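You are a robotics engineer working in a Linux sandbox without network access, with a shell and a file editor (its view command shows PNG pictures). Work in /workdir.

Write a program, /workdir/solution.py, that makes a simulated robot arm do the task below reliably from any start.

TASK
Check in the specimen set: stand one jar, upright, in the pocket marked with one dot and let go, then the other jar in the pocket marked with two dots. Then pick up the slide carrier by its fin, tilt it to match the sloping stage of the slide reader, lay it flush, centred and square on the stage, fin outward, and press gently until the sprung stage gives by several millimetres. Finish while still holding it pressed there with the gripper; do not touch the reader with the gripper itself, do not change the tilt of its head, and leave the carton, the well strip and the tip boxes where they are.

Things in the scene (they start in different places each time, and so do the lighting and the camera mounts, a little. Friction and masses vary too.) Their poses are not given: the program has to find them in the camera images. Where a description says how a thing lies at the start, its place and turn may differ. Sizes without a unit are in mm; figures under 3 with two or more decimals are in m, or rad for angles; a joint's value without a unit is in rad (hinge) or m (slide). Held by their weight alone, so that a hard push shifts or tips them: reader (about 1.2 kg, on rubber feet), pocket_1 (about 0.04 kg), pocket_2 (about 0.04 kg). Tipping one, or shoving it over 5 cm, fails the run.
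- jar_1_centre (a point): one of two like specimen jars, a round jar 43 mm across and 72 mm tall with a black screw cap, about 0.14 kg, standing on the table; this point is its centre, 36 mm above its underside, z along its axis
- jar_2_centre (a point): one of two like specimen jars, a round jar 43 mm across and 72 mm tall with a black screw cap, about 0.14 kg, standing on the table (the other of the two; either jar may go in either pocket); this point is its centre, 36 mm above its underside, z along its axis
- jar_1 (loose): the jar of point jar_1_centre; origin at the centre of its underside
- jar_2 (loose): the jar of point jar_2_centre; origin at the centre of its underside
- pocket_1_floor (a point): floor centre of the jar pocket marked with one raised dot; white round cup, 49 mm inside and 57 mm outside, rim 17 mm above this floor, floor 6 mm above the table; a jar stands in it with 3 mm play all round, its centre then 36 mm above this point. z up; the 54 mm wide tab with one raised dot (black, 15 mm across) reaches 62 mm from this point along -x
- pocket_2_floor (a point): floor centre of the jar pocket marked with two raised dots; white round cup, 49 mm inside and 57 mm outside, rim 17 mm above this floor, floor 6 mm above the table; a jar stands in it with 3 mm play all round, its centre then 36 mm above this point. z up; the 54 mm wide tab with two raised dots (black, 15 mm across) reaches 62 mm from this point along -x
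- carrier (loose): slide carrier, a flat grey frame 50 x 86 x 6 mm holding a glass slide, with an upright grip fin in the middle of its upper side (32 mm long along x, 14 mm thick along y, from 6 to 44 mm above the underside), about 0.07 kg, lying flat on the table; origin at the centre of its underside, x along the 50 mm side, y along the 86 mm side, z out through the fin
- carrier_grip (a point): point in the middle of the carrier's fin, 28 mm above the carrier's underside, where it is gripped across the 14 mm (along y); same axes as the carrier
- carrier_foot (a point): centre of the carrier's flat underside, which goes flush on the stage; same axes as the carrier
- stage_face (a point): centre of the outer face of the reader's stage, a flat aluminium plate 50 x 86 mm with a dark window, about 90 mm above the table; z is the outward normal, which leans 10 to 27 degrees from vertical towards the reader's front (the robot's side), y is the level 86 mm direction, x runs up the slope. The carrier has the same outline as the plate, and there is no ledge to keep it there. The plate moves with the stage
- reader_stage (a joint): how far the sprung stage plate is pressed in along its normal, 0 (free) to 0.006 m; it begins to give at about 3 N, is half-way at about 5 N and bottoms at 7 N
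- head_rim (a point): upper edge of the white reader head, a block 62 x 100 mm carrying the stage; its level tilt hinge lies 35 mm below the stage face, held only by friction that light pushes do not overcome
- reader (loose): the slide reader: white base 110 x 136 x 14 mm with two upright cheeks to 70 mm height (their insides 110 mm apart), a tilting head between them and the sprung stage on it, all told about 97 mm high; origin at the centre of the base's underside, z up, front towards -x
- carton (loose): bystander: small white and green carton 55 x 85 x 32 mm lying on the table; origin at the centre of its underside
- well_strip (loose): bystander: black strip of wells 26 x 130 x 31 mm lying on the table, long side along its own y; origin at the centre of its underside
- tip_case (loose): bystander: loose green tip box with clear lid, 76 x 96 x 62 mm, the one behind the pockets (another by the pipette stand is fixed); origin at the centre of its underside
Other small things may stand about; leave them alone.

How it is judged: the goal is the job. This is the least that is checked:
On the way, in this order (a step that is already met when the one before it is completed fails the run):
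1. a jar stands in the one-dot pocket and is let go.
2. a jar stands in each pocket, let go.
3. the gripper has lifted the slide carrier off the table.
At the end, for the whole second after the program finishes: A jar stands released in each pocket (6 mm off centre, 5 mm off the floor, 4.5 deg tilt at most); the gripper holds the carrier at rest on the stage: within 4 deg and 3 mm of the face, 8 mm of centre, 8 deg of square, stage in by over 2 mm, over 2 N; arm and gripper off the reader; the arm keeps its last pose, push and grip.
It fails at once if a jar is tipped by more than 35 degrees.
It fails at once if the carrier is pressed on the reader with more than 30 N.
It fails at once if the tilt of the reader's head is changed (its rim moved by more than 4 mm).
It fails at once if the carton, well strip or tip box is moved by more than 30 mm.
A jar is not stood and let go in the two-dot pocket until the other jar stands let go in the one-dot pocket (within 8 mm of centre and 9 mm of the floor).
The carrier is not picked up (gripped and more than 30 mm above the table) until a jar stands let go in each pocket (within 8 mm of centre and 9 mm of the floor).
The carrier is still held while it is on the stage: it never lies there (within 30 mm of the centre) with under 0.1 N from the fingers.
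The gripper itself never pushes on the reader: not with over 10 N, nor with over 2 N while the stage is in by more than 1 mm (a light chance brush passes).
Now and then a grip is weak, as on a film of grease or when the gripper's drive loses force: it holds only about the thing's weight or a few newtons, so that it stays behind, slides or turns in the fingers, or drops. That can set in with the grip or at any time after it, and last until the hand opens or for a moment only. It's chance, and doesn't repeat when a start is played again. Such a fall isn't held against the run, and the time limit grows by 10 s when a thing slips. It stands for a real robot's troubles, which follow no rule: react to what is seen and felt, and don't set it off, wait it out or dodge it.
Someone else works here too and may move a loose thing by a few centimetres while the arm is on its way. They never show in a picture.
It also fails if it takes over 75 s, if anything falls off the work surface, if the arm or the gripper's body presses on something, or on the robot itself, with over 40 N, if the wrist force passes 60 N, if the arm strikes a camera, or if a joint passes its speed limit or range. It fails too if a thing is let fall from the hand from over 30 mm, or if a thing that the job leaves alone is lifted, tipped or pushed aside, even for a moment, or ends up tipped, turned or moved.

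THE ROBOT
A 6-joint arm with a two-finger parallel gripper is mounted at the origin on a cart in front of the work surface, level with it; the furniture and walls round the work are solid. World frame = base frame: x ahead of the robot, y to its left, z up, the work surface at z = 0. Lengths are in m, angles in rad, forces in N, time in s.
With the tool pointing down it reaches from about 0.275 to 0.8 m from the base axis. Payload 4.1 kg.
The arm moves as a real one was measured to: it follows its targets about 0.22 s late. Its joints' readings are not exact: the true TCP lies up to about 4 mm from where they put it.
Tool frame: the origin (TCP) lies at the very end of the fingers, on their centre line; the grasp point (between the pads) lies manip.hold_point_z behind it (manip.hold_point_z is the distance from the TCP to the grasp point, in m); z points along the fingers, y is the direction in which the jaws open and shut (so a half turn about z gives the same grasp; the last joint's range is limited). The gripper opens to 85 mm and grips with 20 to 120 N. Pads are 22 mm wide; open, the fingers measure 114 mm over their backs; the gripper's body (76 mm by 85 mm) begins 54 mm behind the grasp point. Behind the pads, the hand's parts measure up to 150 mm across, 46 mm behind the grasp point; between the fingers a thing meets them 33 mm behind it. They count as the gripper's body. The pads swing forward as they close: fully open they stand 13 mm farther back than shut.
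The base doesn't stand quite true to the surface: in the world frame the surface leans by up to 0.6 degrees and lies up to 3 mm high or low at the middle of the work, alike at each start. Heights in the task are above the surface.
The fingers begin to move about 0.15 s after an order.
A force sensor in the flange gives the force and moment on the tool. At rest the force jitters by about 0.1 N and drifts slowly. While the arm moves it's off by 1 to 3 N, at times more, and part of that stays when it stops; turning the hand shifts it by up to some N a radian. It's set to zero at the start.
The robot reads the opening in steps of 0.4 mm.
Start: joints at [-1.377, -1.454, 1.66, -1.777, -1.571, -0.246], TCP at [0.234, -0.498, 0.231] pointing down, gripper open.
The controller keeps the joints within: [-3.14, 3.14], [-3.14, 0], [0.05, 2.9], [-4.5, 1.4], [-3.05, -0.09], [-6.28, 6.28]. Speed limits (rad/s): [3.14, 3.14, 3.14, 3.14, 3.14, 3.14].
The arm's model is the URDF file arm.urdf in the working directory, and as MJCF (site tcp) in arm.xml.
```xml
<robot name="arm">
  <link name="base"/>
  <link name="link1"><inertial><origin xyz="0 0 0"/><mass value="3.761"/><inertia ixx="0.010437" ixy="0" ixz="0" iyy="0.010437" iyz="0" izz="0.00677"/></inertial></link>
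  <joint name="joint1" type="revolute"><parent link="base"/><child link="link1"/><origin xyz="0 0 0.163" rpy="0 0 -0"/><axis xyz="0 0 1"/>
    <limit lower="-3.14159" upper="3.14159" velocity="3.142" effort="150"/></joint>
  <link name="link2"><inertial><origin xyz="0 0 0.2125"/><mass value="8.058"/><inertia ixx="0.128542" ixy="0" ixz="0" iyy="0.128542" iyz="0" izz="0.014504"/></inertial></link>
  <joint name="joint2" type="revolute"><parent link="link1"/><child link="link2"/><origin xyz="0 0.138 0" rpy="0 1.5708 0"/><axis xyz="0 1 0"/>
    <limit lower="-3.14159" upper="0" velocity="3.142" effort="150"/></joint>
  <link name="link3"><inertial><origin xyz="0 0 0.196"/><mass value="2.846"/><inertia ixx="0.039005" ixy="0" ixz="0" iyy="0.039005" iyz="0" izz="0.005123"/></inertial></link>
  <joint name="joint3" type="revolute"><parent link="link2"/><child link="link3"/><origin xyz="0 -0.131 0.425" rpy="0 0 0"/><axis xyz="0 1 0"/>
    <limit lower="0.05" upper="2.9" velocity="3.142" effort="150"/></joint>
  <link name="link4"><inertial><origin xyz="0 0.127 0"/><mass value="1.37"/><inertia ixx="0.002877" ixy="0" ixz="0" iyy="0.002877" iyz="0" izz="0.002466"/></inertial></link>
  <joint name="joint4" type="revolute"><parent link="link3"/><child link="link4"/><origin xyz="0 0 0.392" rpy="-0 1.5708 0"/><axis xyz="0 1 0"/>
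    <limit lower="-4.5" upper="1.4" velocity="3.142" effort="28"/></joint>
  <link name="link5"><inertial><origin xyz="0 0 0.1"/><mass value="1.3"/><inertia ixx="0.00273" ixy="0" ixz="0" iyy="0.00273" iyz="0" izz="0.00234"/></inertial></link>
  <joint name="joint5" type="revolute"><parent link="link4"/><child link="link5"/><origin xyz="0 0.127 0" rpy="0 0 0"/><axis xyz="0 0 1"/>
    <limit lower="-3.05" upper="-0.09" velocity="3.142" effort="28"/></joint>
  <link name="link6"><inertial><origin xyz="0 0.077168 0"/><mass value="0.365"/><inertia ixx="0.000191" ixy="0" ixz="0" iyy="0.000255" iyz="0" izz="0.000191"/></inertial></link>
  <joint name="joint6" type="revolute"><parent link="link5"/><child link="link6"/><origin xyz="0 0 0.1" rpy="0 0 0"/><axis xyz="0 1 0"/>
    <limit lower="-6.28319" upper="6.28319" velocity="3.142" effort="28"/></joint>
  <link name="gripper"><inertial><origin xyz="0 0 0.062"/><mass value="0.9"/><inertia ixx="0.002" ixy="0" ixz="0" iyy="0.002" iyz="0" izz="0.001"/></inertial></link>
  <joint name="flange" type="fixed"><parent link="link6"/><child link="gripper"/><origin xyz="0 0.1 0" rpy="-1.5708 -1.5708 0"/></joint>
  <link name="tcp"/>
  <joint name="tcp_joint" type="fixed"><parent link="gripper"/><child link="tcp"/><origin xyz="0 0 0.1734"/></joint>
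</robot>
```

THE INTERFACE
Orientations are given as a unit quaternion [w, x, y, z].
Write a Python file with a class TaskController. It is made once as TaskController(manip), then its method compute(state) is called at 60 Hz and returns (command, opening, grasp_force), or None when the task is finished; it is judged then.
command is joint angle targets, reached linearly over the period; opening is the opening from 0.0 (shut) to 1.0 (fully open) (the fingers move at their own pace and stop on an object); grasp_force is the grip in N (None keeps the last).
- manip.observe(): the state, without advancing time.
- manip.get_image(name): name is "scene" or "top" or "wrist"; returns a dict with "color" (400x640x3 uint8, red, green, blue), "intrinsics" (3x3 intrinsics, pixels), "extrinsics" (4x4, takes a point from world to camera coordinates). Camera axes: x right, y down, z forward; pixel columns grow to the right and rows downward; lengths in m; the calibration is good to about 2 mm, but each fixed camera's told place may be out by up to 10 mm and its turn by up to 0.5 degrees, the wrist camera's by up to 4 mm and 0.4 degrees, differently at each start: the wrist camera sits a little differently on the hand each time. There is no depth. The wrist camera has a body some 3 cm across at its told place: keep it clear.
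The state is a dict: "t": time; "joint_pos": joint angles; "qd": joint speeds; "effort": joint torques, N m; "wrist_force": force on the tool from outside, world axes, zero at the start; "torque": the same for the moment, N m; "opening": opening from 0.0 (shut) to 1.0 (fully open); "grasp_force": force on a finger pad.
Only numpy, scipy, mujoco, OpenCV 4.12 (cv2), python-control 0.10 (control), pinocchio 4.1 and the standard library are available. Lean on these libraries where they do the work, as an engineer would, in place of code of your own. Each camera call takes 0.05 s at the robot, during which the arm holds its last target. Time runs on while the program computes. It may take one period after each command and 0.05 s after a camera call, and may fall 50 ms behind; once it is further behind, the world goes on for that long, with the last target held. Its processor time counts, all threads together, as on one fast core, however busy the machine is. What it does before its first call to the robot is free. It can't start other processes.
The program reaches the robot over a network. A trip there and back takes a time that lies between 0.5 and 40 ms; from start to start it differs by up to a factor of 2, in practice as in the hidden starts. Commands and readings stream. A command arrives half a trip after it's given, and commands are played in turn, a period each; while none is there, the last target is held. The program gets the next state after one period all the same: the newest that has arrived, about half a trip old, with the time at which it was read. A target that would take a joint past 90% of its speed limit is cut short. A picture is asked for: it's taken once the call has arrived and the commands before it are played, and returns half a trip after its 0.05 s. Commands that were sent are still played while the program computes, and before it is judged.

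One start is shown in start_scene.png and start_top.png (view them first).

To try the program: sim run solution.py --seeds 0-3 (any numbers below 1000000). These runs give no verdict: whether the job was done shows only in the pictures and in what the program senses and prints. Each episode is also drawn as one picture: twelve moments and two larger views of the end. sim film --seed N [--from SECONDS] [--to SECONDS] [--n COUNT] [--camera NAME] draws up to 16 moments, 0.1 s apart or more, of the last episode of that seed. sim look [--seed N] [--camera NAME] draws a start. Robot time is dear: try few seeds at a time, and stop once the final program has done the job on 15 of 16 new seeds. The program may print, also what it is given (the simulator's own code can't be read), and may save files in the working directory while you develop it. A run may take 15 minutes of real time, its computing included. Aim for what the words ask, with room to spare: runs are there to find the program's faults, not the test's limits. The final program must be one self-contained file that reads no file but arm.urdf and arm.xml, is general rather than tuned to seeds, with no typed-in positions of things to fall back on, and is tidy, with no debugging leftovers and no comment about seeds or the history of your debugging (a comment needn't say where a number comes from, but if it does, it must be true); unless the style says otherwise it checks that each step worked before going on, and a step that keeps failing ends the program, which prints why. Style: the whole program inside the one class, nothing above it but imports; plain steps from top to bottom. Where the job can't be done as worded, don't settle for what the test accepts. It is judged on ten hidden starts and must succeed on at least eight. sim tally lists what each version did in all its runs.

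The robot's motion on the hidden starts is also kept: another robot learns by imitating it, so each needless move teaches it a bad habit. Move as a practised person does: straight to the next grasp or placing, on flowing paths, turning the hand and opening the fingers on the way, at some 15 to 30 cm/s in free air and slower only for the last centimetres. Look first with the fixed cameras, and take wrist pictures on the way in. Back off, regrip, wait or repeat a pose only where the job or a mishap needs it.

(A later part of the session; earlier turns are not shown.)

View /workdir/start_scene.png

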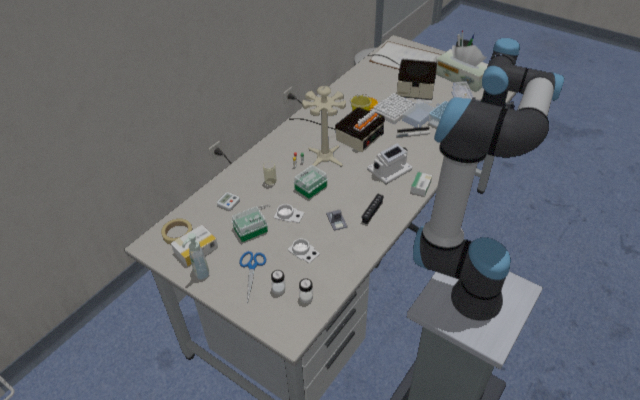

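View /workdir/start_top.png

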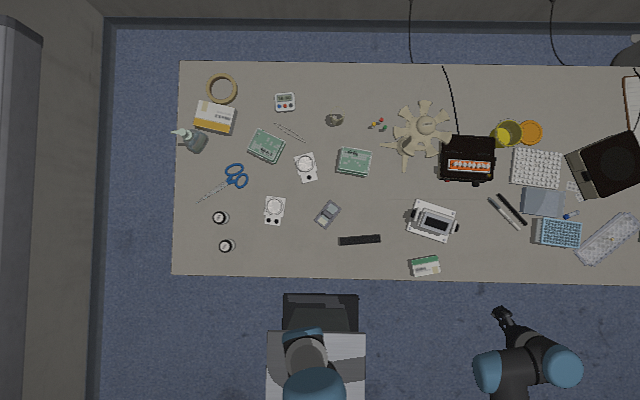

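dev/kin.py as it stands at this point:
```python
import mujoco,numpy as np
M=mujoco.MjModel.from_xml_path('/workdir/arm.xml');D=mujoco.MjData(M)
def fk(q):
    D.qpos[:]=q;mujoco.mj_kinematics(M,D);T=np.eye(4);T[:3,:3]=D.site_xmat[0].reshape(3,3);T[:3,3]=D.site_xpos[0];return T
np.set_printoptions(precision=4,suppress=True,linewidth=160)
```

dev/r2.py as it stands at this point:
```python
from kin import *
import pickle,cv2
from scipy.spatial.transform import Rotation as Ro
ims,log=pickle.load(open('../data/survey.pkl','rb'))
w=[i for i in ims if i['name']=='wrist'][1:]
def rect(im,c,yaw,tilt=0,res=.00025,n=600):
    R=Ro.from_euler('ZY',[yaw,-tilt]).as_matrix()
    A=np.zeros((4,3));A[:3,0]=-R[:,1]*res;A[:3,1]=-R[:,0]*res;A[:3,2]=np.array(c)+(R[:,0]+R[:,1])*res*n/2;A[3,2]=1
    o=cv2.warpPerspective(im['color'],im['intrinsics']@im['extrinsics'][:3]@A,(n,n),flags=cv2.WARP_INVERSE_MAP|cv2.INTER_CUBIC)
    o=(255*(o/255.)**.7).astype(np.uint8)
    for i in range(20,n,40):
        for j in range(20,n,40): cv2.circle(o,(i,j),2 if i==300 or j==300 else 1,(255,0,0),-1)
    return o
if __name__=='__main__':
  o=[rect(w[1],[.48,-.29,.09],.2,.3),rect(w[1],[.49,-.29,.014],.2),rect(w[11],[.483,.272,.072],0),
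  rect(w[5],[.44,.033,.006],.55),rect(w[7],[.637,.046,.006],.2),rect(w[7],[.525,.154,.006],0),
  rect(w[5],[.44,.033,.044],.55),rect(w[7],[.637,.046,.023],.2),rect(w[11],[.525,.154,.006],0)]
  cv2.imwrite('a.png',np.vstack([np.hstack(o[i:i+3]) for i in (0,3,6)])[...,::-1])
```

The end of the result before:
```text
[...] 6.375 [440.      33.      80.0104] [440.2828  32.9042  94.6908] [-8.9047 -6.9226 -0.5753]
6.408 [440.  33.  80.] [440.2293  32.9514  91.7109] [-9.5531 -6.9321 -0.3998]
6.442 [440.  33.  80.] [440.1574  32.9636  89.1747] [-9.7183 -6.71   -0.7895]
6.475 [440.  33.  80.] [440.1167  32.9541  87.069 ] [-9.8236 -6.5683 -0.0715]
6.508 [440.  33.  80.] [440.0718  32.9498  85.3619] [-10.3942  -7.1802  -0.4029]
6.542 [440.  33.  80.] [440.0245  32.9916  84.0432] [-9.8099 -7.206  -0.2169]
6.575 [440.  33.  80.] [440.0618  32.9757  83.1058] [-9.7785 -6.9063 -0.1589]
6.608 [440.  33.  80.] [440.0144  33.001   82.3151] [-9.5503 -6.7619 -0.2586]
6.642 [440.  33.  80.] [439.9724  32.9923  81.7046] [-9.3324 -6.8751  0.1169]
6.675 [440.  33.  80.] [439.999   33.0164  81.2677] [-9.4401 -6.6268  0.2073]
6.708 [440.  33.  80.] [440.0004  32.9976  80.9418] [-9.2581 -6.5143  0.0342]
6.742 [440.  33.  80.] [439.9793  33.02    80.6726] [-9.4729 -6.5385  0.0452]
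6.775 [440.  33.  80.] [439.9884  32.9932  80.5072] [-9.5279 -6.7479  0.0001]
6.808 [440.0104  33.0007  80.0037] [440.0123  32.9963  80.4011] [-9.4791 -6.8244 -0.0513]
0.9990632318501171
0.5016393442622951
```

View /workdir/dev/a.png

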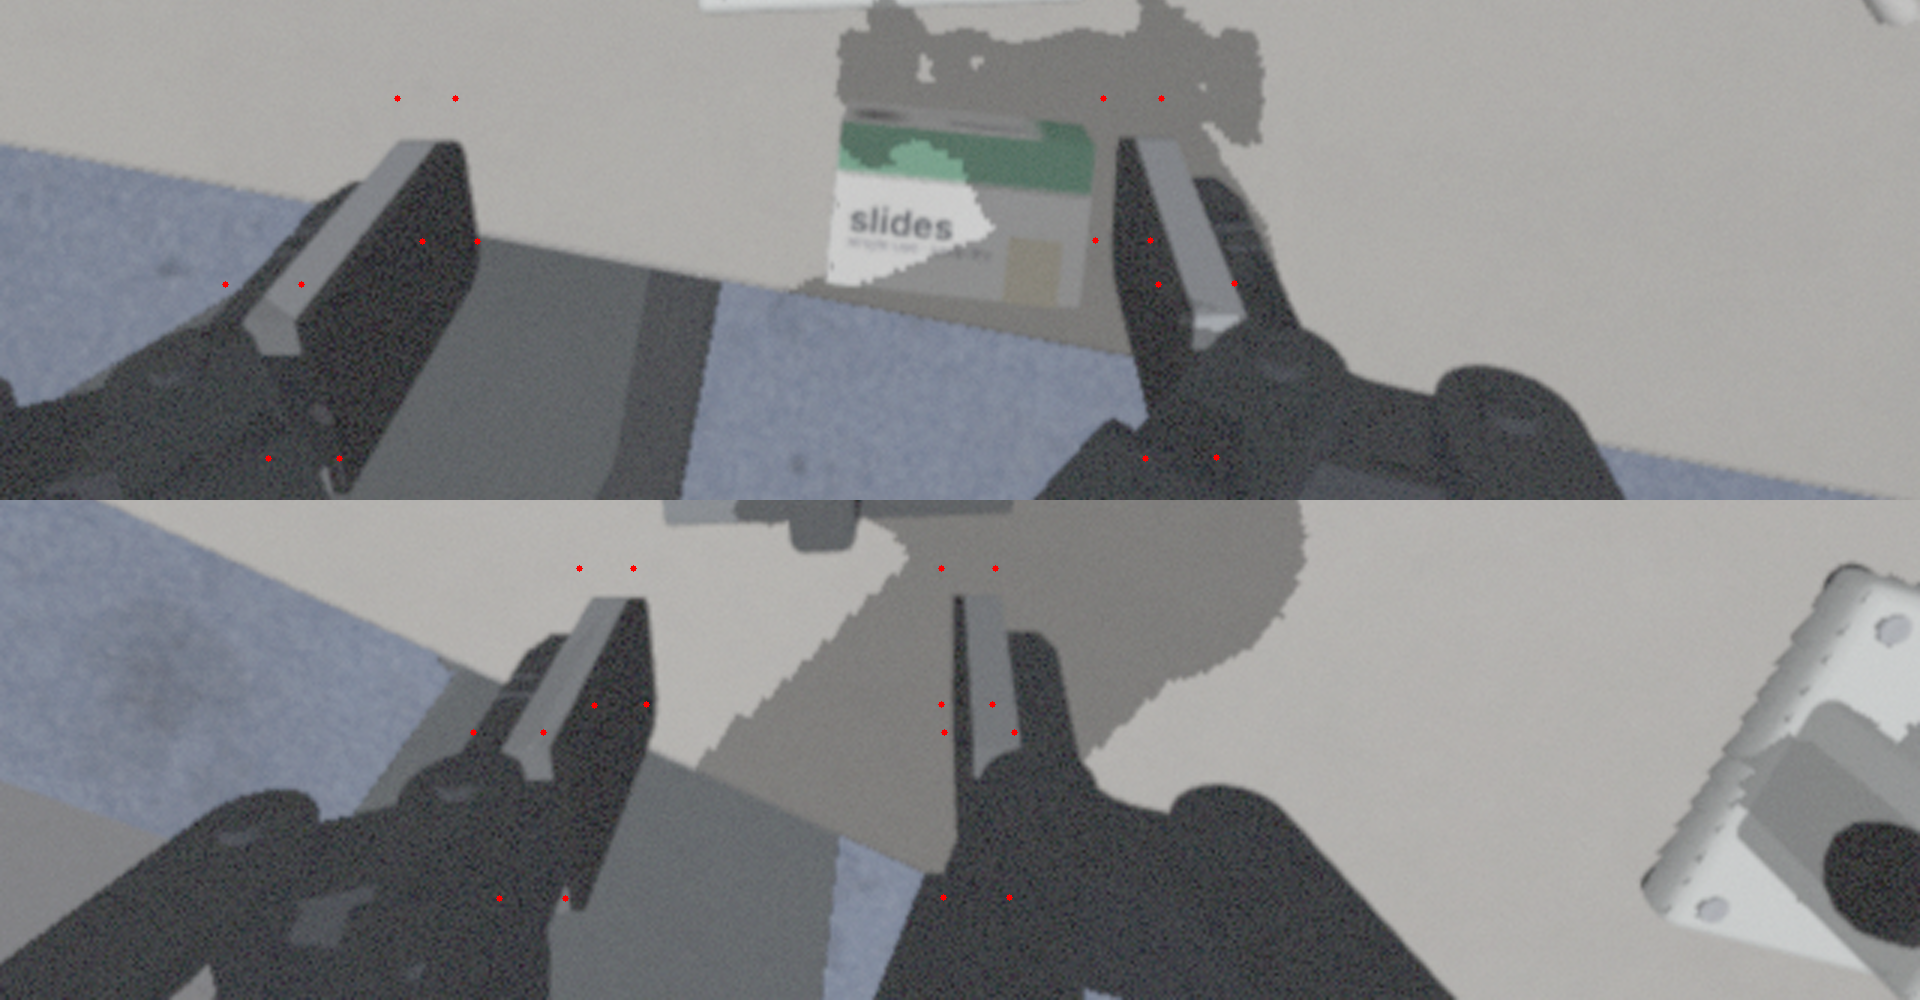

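```bash
cd /workdir/dev; cat > vis.py <<'E'
import cv2
import numpy as np


class Vis:
    def __init__(self):
        cv2.setNumThreads(1)
        self.models = self.make_models()

    # ------------------------------------------------------------------ edge models

    def make_models(self):
        """Edges of each thing, as rows of point, tangent, weight and whether the point tilts.

        Seen from the camera, the brighter side of an edge is to the left of its tangent.
        Sizes are written in mm."""
        def line(a, b, weight=1.0, tilts=1):
            a, b = np.array(a, float), np.array(b, float)
            length = np.linalg.norm(b - a)
            along = np.linspace(1.5, length - 1.5, max(3, int(length / 2.5)))
            tangent = (b - a) / length
            return [[*(a + s * tangent) / 1000, *tangent, weight, tilts] for s in along]

        def polygon(corners, z, bright, weight=1.0, tilts=1):
            corners = [(*c, z) for c in corners[::1 if bright else -1]]
            return [row for a, b in zip(corners, corners[1:] + corners[:1])
                    for row in line(a, b, weight, tilts)]

        def rectangle(x, y, z, bright, weight=1.0, tilts=1):
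            x, y = x / 2, y / 2
            return polygon([(x, y), (-x, y), (-x, -y), (x, -y)], z, bright, weight, tilts)

        def circle(x, y, z, radius, bright, weight=1.0):
            sense = 1 if bright else -1
            angles = np.linspace(0, 2 * np.pi, int(radius * 3), endpoint=False)
            return [[(x + radius * c) / 1000, (y + radius * s) / 1000, z / 1000,
                     -s * sense, c * sense, 0, weight, 1] for c, s in zip(np.cos(angles), np.sin(angles))]

        plate = polygon([(32.5, 32.5), (-32.5, 32.5), (-32.5, 26.5), (-61.5, 26.5), (-61.5, -26.5),
                         (-32.5, -26.5), (-32.5, -32.5), (32.5, -32.5)], 5, True)
        pads = []
        for a, b in [((11, 42.5, 13), (11, 49.5, 13)), ((-11, 42.5, 13), (11, 42.5, 13)),
                     ((-11, 42.5, 40), (-11, 42.5, 13)), ((11, 44, 13), (11, 44, 45))]:
            pads += line(b, a) + line(np.multiply(a, (1, -1, 1)), np.multiply(b, (1, -1, 1)))
        models = {
            "jar": circle(0, 0, 72, 15, True) + circle(0, 0, 72, 19.5, False, 0.3),
            "pocket_1": plate + circle(-48, 0, 6, 7.5, False, 3),
            "pocket_2": plate + circle(-48, 13, 6, 7.5, False, 2) + circle(-48, -13, 6, 7.5, False, 2),
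            "carrier": rectangle(50, 86, 6, False) + rectangle(27, 74, 6, True),
            "stage": rectangle(28, 70, 35, False),
            "pads": pads,
        }
        return {name: np.array(rows) for name, rows in models.items()}

    @staticmethod
    def frame(pose):
        """4x4 transform of a pose (x, y, z, yaw, tilt); a positive tilt raises the x axis."""
        cy, sy, ct, st = np.cos(pose[3]), np.sin(pose[3]), np.cos(pose[4]), np.sin(pose[4])
        return np.array([[cy * ct, -sy, -cy * st, pose[0]],
                         [sy * ct, cy, -sy * st, pose[1]],
                         [st, 0, ct, pose[2]],
                         [0, 0, 0, 1]])

    @staticmethod
    def project(camera, points):
        pixels = points @ camera[:, :3].T + camera[:, 3]
        return pixels[:, :2] / np.maximum(pixels[:, 2:], 0.01)

    def edges_in_picture(self, kind, pose, camera):
        """Pixels of a model's edge points, and unit normals towards the brighter side."""
        model = self.models[kind]
        camera = camera @ self.frame(pose)
        pixels = self.project(camera, model[:, :3])
        tangents = self.project(camera, model[:, :3] + 1e-4 * model[:, 3:6]) - pixels
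        tangents /= np.linalg.norm(tangents, axis=1, keepdims=True) + 1e-12
        return pixels, tangents[:, ::-1] * (1, -1)

    def view_of(self, image):
        color = image["color"].astype(np.float32)
        return dict(camera=image["intrinsics"] @ image["extrinsics"][:3], color=color,
                    free=np.ones(color.shape[:2], np.float32))

    def shade(self, view, kind):
        """Log brightness, which keeps contrast alike in light and shadow, in the colours that set a thing off."""
        mix = (0.0, 0.3, 0.7) if kind.startswith("pocket") else (0.5, 0.35, 0.15)
        if mix not in view:
            grey = cv2.transform(view["color"], np.array([mix]))
            view[mix] = cv2.GaussianBlur(grey, (0, 0), 0.6)
        return view[mix]

    def search(self, view, kind, pose, reach, yaws, cell, count=1):
        """Best matches (score, pose) of a model within reach (x, y) of a pose, by edge directions."""
        model = self.models[kind]
        height = pose[2] + model[0, 2] * np.cos(pose[4])
        half = int(1.1 * np.linalg.norm(model[:, :2], axis=1).max() / cell) + 2
        span = (np.array(reach) / cell).astype(int) + half
        plane = np.array([[cell, 0, pose[0] - span[0] * cell], [0, cell, pose[1] - span[1] * cell],
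                          [0, 0, height], [0, 0, 1]])
        warp = view["camera"] @ plane
        size, flags = tuple(2 * span + 1), cv2.INTER_LINEAR | cv2.WARP_INVERSE_MAP
        flat = cv2.warpPerspective(self.shade(view, kind), warp, size, flags=flags, borderMode=cv2.BORDER_REPLICATE)
        free = cv2.warpPerspective(view["free"], warp, size, flags=flags)
        flat = np.log(flat + 20)
        slope = np.dstack([cv2.Sobel(flat, -1, 1, 0), cv2.Sobel(flat, -1, 0, 1)]) / 4
        slope *= (free / (np.linalg.norm(slope, axis=2) + 0.08))[..., None]
        camera = np.linalg.inv(warp) @ view["camera"]
        scores = []
        for yaw in yaws:
            pixels, normals = self.edges_in_picture(kind, [*pose[:3], yaw, pose[4]], camera)
            cells = np.clip(np.rint(pixels - span + half).astype(int), 0, 2 * half)
            template = np.zeros((2 * half + 1, 2 * half + 1, 2), np.float32)
            np.add.at(template, (cells[:, 1], cells[:, 0]), -normals * model[:, 6:7] / model[:, 6].sum())
            scores.append(cv2.matchTemplate(slope, template, cv2.TM_CCORR))
        scores = np.array(scores)
        best, found = scores.max(axis=0), []
        for _ in range(count):
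            _, score, _, (i, j) = cv2.minMaxLoc(best)
            x, y = pose[:2] + (np.array([i, j]) + half - span) * cell
            found.append((score, np.array([x, y, pose[2], yaws[scores[:, j, i].argmax()], pose[4]])))
            cv2.circle(best, (i, j), int(0.02 / cell), -1, -1)
        return found

    def fit(self, view, kind, pose, prior, cov, ranges=(5, 2.5)):
        """Fit a model to the edges near a pose.

        Returns pose, covariance, the share of the visible edges that agree, and the share that is visible."""
        weights, grey = self.models[kind][:, 6], self.shade(view, kind)
        pose, prior_info = np.array(pose, float), np.linalg.inv(cov)
        for reach in ranges:
            pixels, normals = self.edges_in_picture(kind, pose, view["camera"])
            offsets = np.arange(-reach - 1, reach + 1.1, 0.5)
            probes = (pixels[:, None] + offsets[:, None] * normals[:, None]).astype(np.float32)
            profile = cv2.remap(grey, probes, None, cv2.INTER_CUBIC, borderMode=cv2.BORDER_REPLICATE)
            visible = cv2.remap(view["free"], probes, None, cv2.INTER_NEAREST).min(axis=1) > 0
            rise = profile[:, 2:] - profile[:, :-2]
            rows, peak = np.arange(len(rise)), rise[:, 1:-1].argmax(axis=1) + 1
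            before, top, after = rise[rows, peak - 1], rise[rows, peak], rise[rows, peak + 1]
            shift = offsets[peak + 1] + 0.25 * (after - before) / np.maximum(2 * top - before - after, 1e-6)
            contrast = top / (profile[rows, peak + 1] + 20)
            good = visible & (top >= np.maximum(before, after)) & (contrast > 0.015)
            found = pixels + np.where(good, shift, 0)[:, None] * normals
            trust = good * weights * np.clip(contrast / 0.08, 0, 1)
            points = self.models[kind][:, :3]
            jacobian = np.stack([((self.project(view["camera"] @ self.frame(pose + step), points) - pixels)
                                  * normals).sum(axis=1) / 1e-5 for step in 1e-5 * np.eye(5)], axis=1)
            for softness in np.geomspace(reach / 2, 0.5, 4):
                miss = ((found - self.project(view["camera"] @ self.frame(pose), points)) * normals).sum(axis=1)
                weighted = jacobian.T * trust / (1 + (miss / softness) ** 2) ** 2 / 1.5 ** 2
                info = weighted @ jacobian + prior_info
                pose += np.linalg.solve(info, weighted @ miss + prior_info @ (prior - pose))
        seen = weights @ visible
        return pose, np.linalg.inv(info), weights @ (good & (np.abs(miss) < 1.2)) / max(seen, 1), seen / weights.sum()
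E
cat > t1.py <<'E'
from kin import *
from vis import *
import pickle,time
V=Vis();ims,log=pickle.load(open('../data/survey.pkl','rb'))
top=ims[0];wr=ims[2]
HC=wr['extrinsics']@fk(wr['q0'])@np.diag([1,-1,-1,1])
R=[];o=[]
for s in range(24):
    c=cv2.imread(f'../data/look/wrist_{s}.png')[...,::-1]
    v=V.view_of(dict(wr,color=c,extrinsics=HC))
    p,cov,a,vi=V.fit(v,'pads',np.zeros(5),np.zeros(5),np.diag([.004,.004,.004,1e-5,1e-5])**2,(18,8,3))
    print(s,p[:3]*1000,np.sqrt(np.diag(cov))[:3]*1000,a);R.append(p)
    a=cv2.resize((255*(c/255.)**.6).astype(np.uint8),None,fx=2,fy=2)
    for u in V.edges_in_picture('pads',p,v['camera'])[0]: cv2.circle(a,tuple((u*2+1).astype(int)),1,(255,0,0),-1)
    o.append(a[500:,140:900])
print(np.mean(R,0)*1000,np.std(R,0)*1000)
cv2.imwrite('a.png',np.vstack([np.hstack(o[i:i+2]) for i in (0,2,4,6)])[...,::-1])
for s in range(60):
    v=V.view_of(dict(top,color=cv2.imread(f'../data/look/top_{s}.png')[...,::-1]));t=time.process_time();l='%2d'%s
    for k,y,tl in(('jar',[0],0),('pocket_1',np.arange(-60,61,10),0),('pocket_2',np.arange(-60,61,10),0),('carrier',np.arange(-90,90,7.5),0),('stage',np.arange(-45,46,7.5),.32)):
        f=V.search(v,k,np.array([.53,0,.055*(k=='stage'),0,tl]),(.25,.6),np.radians(y),.003,3)
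        l+=' | '+' '.join('%.2f'%a[0] for a in f[:2+(k=='jar')])+' (%.2f %5.2f %3.0f)'%(*f[0][1][:2],np.degrees(f[0][1][3]))
    print(l,'%.2f'%(time.process_time()-t))
E
python t1.py
```

View /workdir/dev/a.png

```text
0 [-2.1293 -1.6765  3.0688] [0.2003 0.0985 0.5729] 0.8333333333333334
1 [-1.6307  2.3298  2.2495] [0.2042 0.1008 0.5104] 0.803030303030303
2 [-2.8737 -0.8006  0.7184] [0.2407 0.1193 0.6167] 0.8333333333333334
3 [ 0.2989 -0.49    3.1503] [0.1971 0.0991 0.5765] 0.8181818181818182
4 [ 0.4396 -0.4599 -1.4524] [0.1993 0.1058 0.6326] 0.8484848484848485
5 [ 2.7417 -1.2358 -0.5408] [0.2034 0.103  0.5554] 0.8484848484848485
6 [ 0.0135 -1.5748  4.3952] [0.2105 0.1038 0.5498] 0.8787878787878788
7 [-0.2212  0.7593  2.2788] [0.2021 0.0985 0.5523] 0.8333333333333334
8 [-0.8201  1.1691  1.9653] [0.2161 0.1094 0.5503] 0.8333333333333334
9 [ 0.0243 -1.9089  2.1741] [0.2033 0.1052 0.5351] 0.8484848484848485
10 [-2.5008  2.118  -0.1874] [0.2194 0.1024 0.5907] 0.7878787878787878
11 [ 1.0184 -0.3679 -2.3699] [0.3889 0.2031 0.7168] 0.3939393939393939
12 [ 1.4761 -0.0232  4.0427] [0.1975 0.0975 0.5828] 0.8636363636363636
13 [-0.0088 -2.2554  2.5693] [0.2106 0.1103 0.5963] 0.803030303030303
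14 [-1.6679 -1.2977  2.4231] [0.2053 0.0952 0.5414] 0.8333333333333334
15 [-1.0118  2.7424 -0.0858] [0.3945 0.132  1.1731] 0.5909090909090909
16 [-1.8711  0.3736  3.2384] [0.221  0.1142 0.5918] 0.8333333333333334
17 [2.5512 0.4499 3.4026] [0.207  0.113  0.6159] 0.8636363636363636
18 [-2.0138 -0.8653  4.0356] [0.2079 0.1011 0.5241] 0.8636363636363636
19 [-0.9009  1.798   1.3779] [0.2248 0.1031 0.56  ] 0.8484848484848485
20 [ 0.2314 -0.5264  2.8702] [0.2024 0.0981 0.5187] 0.8333333333333334
21 [ 1.2106 -0.3699  2.1293] [0.2228 0.1089 0.571 ] 0.8636363636363636
22 [-1.72   -0.8633  0.2017] [0.2176 0.1044 0.5255] 0.8787878787878788
23 [-0.6277 -0.6162  4.4065] [0.2145 0.1023 0.5025] 0.8333333333333334
[-0.4163 -0.1497  1.9192 -0.      0.    ] [1.4838 1.3411 1.814  0.     0.    ]
 0 | 0.82 0.69 0.51 (0.51  0.36   0) | 0.73 0.51 (0.64  0.05  10) | 0.72 0.38 (0.52  0.16   0) | 0.61 0.52 (0.44  0.04  30) | 0.88 0.78 (0.49 -0.29  15) 0.32
 1 | 0.79 0.77 0.48 (0.39  0.38   0) | 0.70 0.47 (0.54 -0.02  10) | 0.65 0.38 (0.61  0.20 -10) | 0.62 0.58 (0.46  0.14 -22) | 0.88 0.78 (0.50 -0.30   0) 0.36
 2 | 0.76 0.74 0.48 (0.45  0.27   0) | 0.70 0.51 (0.58 -0.04  10) | 0.68 0.38 (0.59  0.13   0) | 0.63 0.50 (0.44 -0.06  15) | 0.89 0.75 (0.58 -0.26  -7) 0.35
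 3 | 0.79 0.76 0.41 (0.41  0.32   0) | 0.73 0.54 (0.52  0.23  10) | 0.77 0.38 (0.62  0.00   0) | 0.55 0.50 (0.60 -0.58 -53) | 0.88 0.78 (0.52 -0.17   0) 0.35
 4 | 0.84 0.75 0.46 (0.50  0.32   0) | 0.53 0.44 (0.55  0.21  20) | 0.62 0.36 (0.62  0.12   0) | 0.55 0.53 (0.58 -0.57 -45) | 0.89 0.79 (0.51 -0.26 -15) 0.36
 5 | 0.85 0.84 0.38 (0.46  0.30   0) | 0.59 0.42 (0.55  0.01 -10) | 0.63 0.36 (0.55  0.16   0) | 0.53 0.50 (0.59 -0.57 -45) | 0.86 0.76 (0.57 -0.30  -7) 0.37
 6 | 0.78 0.76 0.51 (0.43  0.45   0) | 0.56 0.40 (0.60  0.00  10) | 0.58 0.33 (0.72  0.11 -10) | 0.52 0.48 (0.58 -0.57 -53) | 0.84 0.73 (0.59 -0.28  -7) 0.36
 7 | 0.75 0.72 0.48 (0.40  0.29   0) | 0.69 0.48 (0.57  0.24 -10) | 0.72 0.38 (0.60  0.02  10) | 0.54 0.53 (0.60 -0.56 -53) | 0.88 0.78 (0.53 -0.27  15) 0.35
 8 | 0.81 0.76 0.45 (0.49  0.28   0) | 0.59 0.44 (0.63  0.10   0) | 0.62 0.39 (0.54 -0.06   0) | 0.53 0.49 (0.59 -0.57 -45) | 0.88 0.77 (0.50 -0.36   0) 0.36
 9 | 0.81 0.71 0.40 (0.51  0.37   0) | 0.57 0.46 (0.58  0.20   0) | 0.69 0.36 (0.56 -0.03  10) | 0.56 0.46 (0.58 -0.59 -53) | 0.90 0.76 (0.53 -0.25   7) 0.36
10 | 0.78 0.75 0.44 (0.46  0.39   0) | 0.73 0.50 (0.63  0.12 -10) | 0.70 0.40 (0.57 -0.00   0) | 0.56 0.50 (0.44  0.14  22) | 0.84 0.75 (0.50 -0.20  -7) 0.36
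11 | 0.82 0.73 0.49 (0.40  0.17   0) | 0.71 0.54 (0.60  0.14   0) | 0.72 0.37 (0.55 -0.02  10) | 0.62 0.53 (0.48  0.08  30) | 0.89 0.78 (0.48 -0.28   7) 0.37
12 | 0.77 0.74 0.47 (0.51  0.29   0) | 0.65 0.47 (0.56  0.22  10) | 0.71 0.33 (0.68  0.07 -10) | 0.55 0.54 (0.57 -0.56 -53) | 0.88 0.76 (0.56 -0.30   0) 0.37
13 | 0.78 0.77 0.41 (0.47  0.43   0) | 0.74 0.51 (0.74  0.12  20) | 0.66 0.36 (0.61  0.06  10) | 0.52 0.45 (0.61 -0.59 -45) | 0.86 0.75 (0.54 -0.19   0) 0.37
14 | 0.75 0.72 0.43 (0.43  0.26   0) | 0.68 0.49 (0.66  0.06  10) | 0.68 0.37 (0.58 -0.06   0) | 0.54 0.52 (0.58 -0.59 -45) | 0.87 0.75 (0.45 -0.20 -15) 0.35
15 | 0.81 0.72 0.40 (0.43  0.34   0) | 0.54 0.40 (0.57  0.00   0) | 0.61 0.33 (0.60  0.19  10) | 0.56 0.46 (0.59 -0.59 -45) | 0.86 0.75 (0.58 -0.35  -7) 0.35
16 | 0.79 0.76 0.43 (0.49  0.16   0) | 0.64 0.43 (0.67  0.09 -10) | 0.63 0.38 (0.54  0.26 -10) | 0.55 0.52 (0.59 -0.58 -45) | 0.88 0.77 (0.52 -0.34  -7) 0.36
17 | 0.77 0.74 0.51 (0.53  0.22   0) | 0.71 0.44 (0.62  0.08  10) | 0.63 0.37 (0.73  0.17 -10) | 0.57 0.54 (0.48 -0.02  82) | 0.88 0.73 (0.52 -0.32  -7) 0.37
18 | 0.85 0.76 0.50 (0.41  0.26   0) | 0.71 0.46 (0.61 -0.03   0) | 0.59 0.38 (0.56  0.29  20) | 0.56 0.51 (0.55  0.08 -45) | 0.87 0.77 (0.58 -0.28 -22) 0.36
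19 | 0.73 0.69 0.47 (0.39  0.44   0) | 0.68 0.53 (0.55  0.19 -10) | 0.68 0.37 (0.53  0.08   0) | 0.52 0.52 (0.41 -0.47  15) | 0.88 0.75 (0.47 -0.30 -22) 0.36
20 | 0.76 0.70 0.51 (0.41  0.30   0) | 0.75 0.57 (0.54 -0.04  10) | 0.70 0.38 (0.59  0.09   0) | 0.60 0.53 (0.46  0.10 -82) | 0.85 0.79 (0.49 -0.29   0) 0.36
21 | 0.75 0.71 0.47 (0.37  0.31   0) | 0.59 0.45 (0.64  0.14  10) | 0.57 0.36 (0.58 -0.08  10) | 0.61 0.58 (0.44 -0.03 -38) | 0.87 0.75 (0.53 -0.32 -22) 0.36
22 | 0.82 0.82 0.44 (0.40  0.39   0) | 0.59 0.44 (0.59  0.03 -10) | 0.60 0.35 (0.65  0.21   0) | 0.54 0.49 (0.56 -0.57 -53) | 0.89 0.78 (0.49 -0.36   0) 0.36
23 | 0.82 0.81 0.43 (0.47  0.28   0) | 0.70 0.50 (0.60  0.03 -10) | 0.66 0.38 (0.71  0.13   0) | 0.54 0.48 (0.54  0.16 -22) | 0.85 0.78 (0.50 -0.32 -22) 0.36
24 | 0.84 0.79 0.40 (0.51  0.17   0) | 0.46 0.40 (0.64  0.20  10) | 0.45 0.36 (0.55  0.09  20) | 0.56 0.49 (0.59 -0.59 -53) | 0.85 0.76 (0.51 -0.35   0) 0.36
25 | 0.77 0.71 0.42 (0.55  0.27   0) | 0.63 0.40 (0.60 -0.01 -10) | 0.63 0.36 (0.64  0.10  10) | 0.60 0.57 (0.44  0.12  82) | 0.84 0.70 (0.57 -0.20   7) 0.35
26 | 0.80 0.75 0.42 (0.56  0.31   0) | 0.62 0.43 (0.65  0.07   0) | 0.61 0.34 (0.50  0.19  20) | 0.51 0.45 (0.58 -0.57 -53) | 0.87 0.73 (0.48 -0.26   7) 0.36
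27 | 0.78 0.77 0.48 (0.51  0.35   0) | 0.67 0.49 (0.50 -0.01 -10) | 0.67 0.37 (0.68  0.15 -10) | 0.56 0.53 (0.59 -0.55 -53) | 0.87 0.77 (0.58 -0.26   7) 0.37
28 | 0.75 0.71 0.48 (0.40  0.27   0) | 0.66 0.44 (0.54  0.26  20) | 0.62 0.36 (0.66  0.16  20) | 0.58 0.54 (0.60 -0.56 -45) | 0.88 0.74 (0.58 -0.17  15) 0.37
29 | 0.78 0.72 0.47 (0.42  0.29   0) | 0.75 0.54 (0.58  0.18 -10) | 0.72 0.37 (0.59  0.06  20) | 0.59 0.54 (0.46 -0.03  75) | 0.88 0.76 (0.53 -0.33 -15) 0.35
30 | 0.74 0.70 0.48 (0.41  0.31   0) | 0.72 0.53 (0.56  0.25   0) | 0.74 0.38 (0.62 -0.03  10) | 0.60 0.57 (0.58 -0.58 -53) | 0.88 0.77 (0.47 -0.18   0) 0.35
31 | 0.77 0.75 0.43 (0.46  0.25   0) | 0.63 0.46 (0.53  0.15  20) | 0.71 0.37 (0.67  0.08  10) | 0.57 0.52 (0.58 -0.56 -53) | 0.89 0.76 (0.51 -0.23  -7) 0.35
32 | 0.85 0.80 0.40 (0.39  0.26   0) | 0.40 0.39 (0.52  0.30 -10) | 0.51 0.36 (0.57  0.17 -10) | 0.52 0.47 (0.58 -0.56 -53) | 0.89 0.77 (0.58 -0.24  -7) 0.35
33 | 0.84 0.80 0.47 (0.40  0.16   0) | 0.55 0.48 (0.55  0.19 -10) | 0.66 0.35 (0.56 -0.07 -10) | 0.67 0.59 (0.46  0.04   7) | 0.88 0.79 (0.44 -0.31 -15) 0.35
34 | 0.78 0.75 0.44 (0.40  0.34   0) | 0.62 0.44 (0.61 -0.04  10) | 0.70 0.34 (0.71  0.12  10) | 0.54 0.53 (0.61 -0.58 -45) | 0.85 0.75 (0.47 -0.25  15) 0.35
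35 | 0.79 0.74 0.43 (0.41  0.20   0) | 0.64 0.45 (0.58  0.08  10) | 0.62 0.34 (0.62  0.19  20) | 0.53 0.50 (0.46 -0.07 -60) | 0.87 0.75 (0.51 -0.32  15) 0.35
36 | 0.76 0.73 0.38 (0.42  0.41   0) | 0.62 0.44 (0.47 -0.01   0) | 0.63 0.34 (0.62  0.13  10) | 0.52 0.52 (0.45  0.11  75) | 0.87 0.76 (0.51 -0.29  -7) 0.35
37 | 0.80 0.68 0.46 (0.57  0.31   0) | 0.64 0.43 (0.62  0.07  10) | 0.64 0.34 (0.56  0.22  10) | 0.58 0.51 (0.46  0.09  38) | 0.88 0.78 (0.48 -0.26  -7) 0.35
38 | 0.80 0.70 0.45 (0.40  0.33   0) | 0.63 0.45 (0.48  0.01   0) | 0.61 0.34 (0.48  0.20  10) | 0.57 0.50 (0.57  0.10  75) | 0.87 0.76 (0.48 -0.26   0) 0.34
39 | 0.81 0.74 0.45 (0.46  0.38   0) | 0.61 0.41 (0.68  0.09  20) | 0.54 0.37 (0.57  0.23   0) | 0.56 0.53 (0.55  0.04 -68) | 0.88 0.76 (0.57 -0.14  -7) 0.34
40 | 0.75 0.74 0.42 (0.49  0.25   0) | 0.66 0.47 (0.52 -0.00   0) | 0.63 0.36 (0.60  0.17  10) | 0.50 0.39 (0.57 -0.60 -53) | 0.87 0.74 (0.47 -0.24 -22) 0.35
41 | 0.77 0.74 0.44 (0.46  0.29   0) | 0.75 0.56 (0.61  0.18  10) | 0.74 0.37 (0.49 -0.08 -10) | 0.55 0.49 (0.43  0.10 -68) | 0.87 0.75 (0.49 -0.29  15) 0.34
42 | 0.80 0.73 0.45 (0.53  0.45   0) | 0.63 0.44 (0.52  0.27 -10) | 0.63 0.33 (0.60  0.14  10) | 0.53 0.51 (0.55 -0.57 -53) | 0.86 0.70 (0.57 -0.14  15) 0.34
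43 | 0.83 0.72 0.42 (0.38  0.36   0) | 0.69 0.49 (0.66  0.17   0) | 0.73 0.34 (0.61  0.02 -10) | 0.53 0.49 (0.60 -0.57 -45) | 0.87 0.76 (0.48 -0.26 -15) 0.34
44 | 0.82 0.76 0.47 (0.50  0.43   0) | 0.64 0.46 (0.61  0.10 -10) | 0.69 0.39 (0.53  0.26  10) | 0.63 0.59 (0.48 -0.03  82) | 0.87 0.78 (0.48 -0.20 -15) 0.34
45 | 0.77 0.76 0.48 (0.46  0.38   0) | 0.69 0.49 (0.56  0.21   0) | 0.68 0.43 (0.62  0.05  10) | 0.62 0.54 (0.45  0.03  15) | 0.87 0.78 (0.50 -0.34   7) 0.34
46 | 0.85 0.79 0.42 (0.41  0.25   0) | 0.61 0.43 (0.51  0.19   0) | 0.64 0.34 (0.69  0.12  10) | 0.52 0.48 (0.61 -0.59 -53) | 0.88 0.79 (0.59 -0.37   0) 0.34
47 | 0.80 0.73 0.42 (0.43  0.22   0) | 0.71 0.45 (0.63  0.05  20) | 0.69 0.39 (0.53  0.13  10) | 0.54 0.45 (0.61 -0.60 -53) | 0.89 0.76 (0.52 -0.20   0) 0.34
48 | 0.79 0.70 0.48 (0.50  0.26   0) | 0.75 0.53 (0.57  0.17  10) | 0.70 0.38 (0.52  0.01   0) | 0.58 0.55 (0.42  0.13  38) | 0.88 0.75 (0.49 -0.24   7) 0.34
49 | 0.78 0.78 0.48 (0.49  0.17   0) | 0.66 0.47 (0.69  0.03  10) | 0.66 0.36 (0.64  0.16   0) | 0.53 0.50 (0.56 -0.59 -53) | 0.85 0.74 (0.51 -0.30 -15) 0.35
50 | 0.84 0.80 0.46 (0.42  0.32   0) | 0.57 0.49 (0.48 -0.08  20) | 0.65 0.38 (0.61  0.11  10) | 0.55 0.51 (0.43  0.14  15) | 0.86 0.76 (0.43 -0.32  -7) 0.34
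51 | 0.78 0.72 0.44 (0.49  0.26   0) | 0.59 0.49 (0.59  0.13 -10) | 0.67 0.34 (0.53 -0.04 -10) | 0.53 0.52 (0.58 -0.56 -53) | 0.86 0.78 (0.58 -0.34  -7) 0.34
52 | 0.84 0.77 0.55 (0.39  0.34   0) | 0.67 0.54 (0.64  0.14   0) | 0.73 0.41 (0.56 -0.02 -10) | 0.63 0.54 (0.46  0.12 -82) | 0.90 0.80 (0.53 -0.30 -22) 0.36
53 | 0.78 0.71 0.45 (0.57  0.16   0) | 0.75 0.59 (0.55  0.24  10) | 0.75 0.36 (0.63  0.03   0) | 0.57 0.55 (0.47  0.07 -60) | 0.90 0.77 (0.57 -0.36 -22) 0.35
54 | 0.79 0.66 0.41 (0.55  0.32   0) | 0.61 0.45 (0.59 -0.01   0) | 0.67 0.34 (0.52  0.11 -10) | 0.51 0.46 (0.58 -0.56 -53) | 0.85 0.74 (0.54 -0.26   7) 0.36
55 | 0.78 0.76 0.46 (0.50  0.42   0) | 0.74 0.50 (0.65  0.10  10) | 0.70 0.39 (0.57  0.23  20) | 0.53 0.51 (0.60 -0.56 -53) | 0.88 0.76 (0.50 -0.19  15) 0.36
56 | 0.78 0.72 0.53 (0.41  0.20   0) | 0.71 0.51 (0.57  0.09  10) | 0.66 0.40 (0.55  0.32  10) | 0.65 0.57 (0.43  0.09  75) | 0.88 0.76 (0.59 -0.17   7) 0.36
57 | 0.83 0.73 0.45 (0.41  0.14   0) | 0.63 0.44 (0.62  0.07   0) | 0.59 0.40 (0.51  0.27  20) | 0.51 0.47 (0.57 -0.60 -53) | 0.89 0.77 (0.54 -0.21  -7) 0.35
58 | 0.74 0.74 0.49 (0.41  0.25   0) | 0.65 0.47 (0.71  0.23   0) | 0.63 0.35 (0.62  0.09   0) | 0.61 0.51 (0.44  0.09  15) | 0.82 0.73 (0.56 -0.15  -7) 0.36
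59 | 0.79 0.75 0.45 (0.41  0.19   0) | 0.61 0.46 (0.63  0.14  20) | 0.60 0.36 (0.49  0.32   0) | 0.50 0.48 (0.58 -0.55 -53) | 0.86 0.77 (0.43 -0.23 -22) 0.36
```

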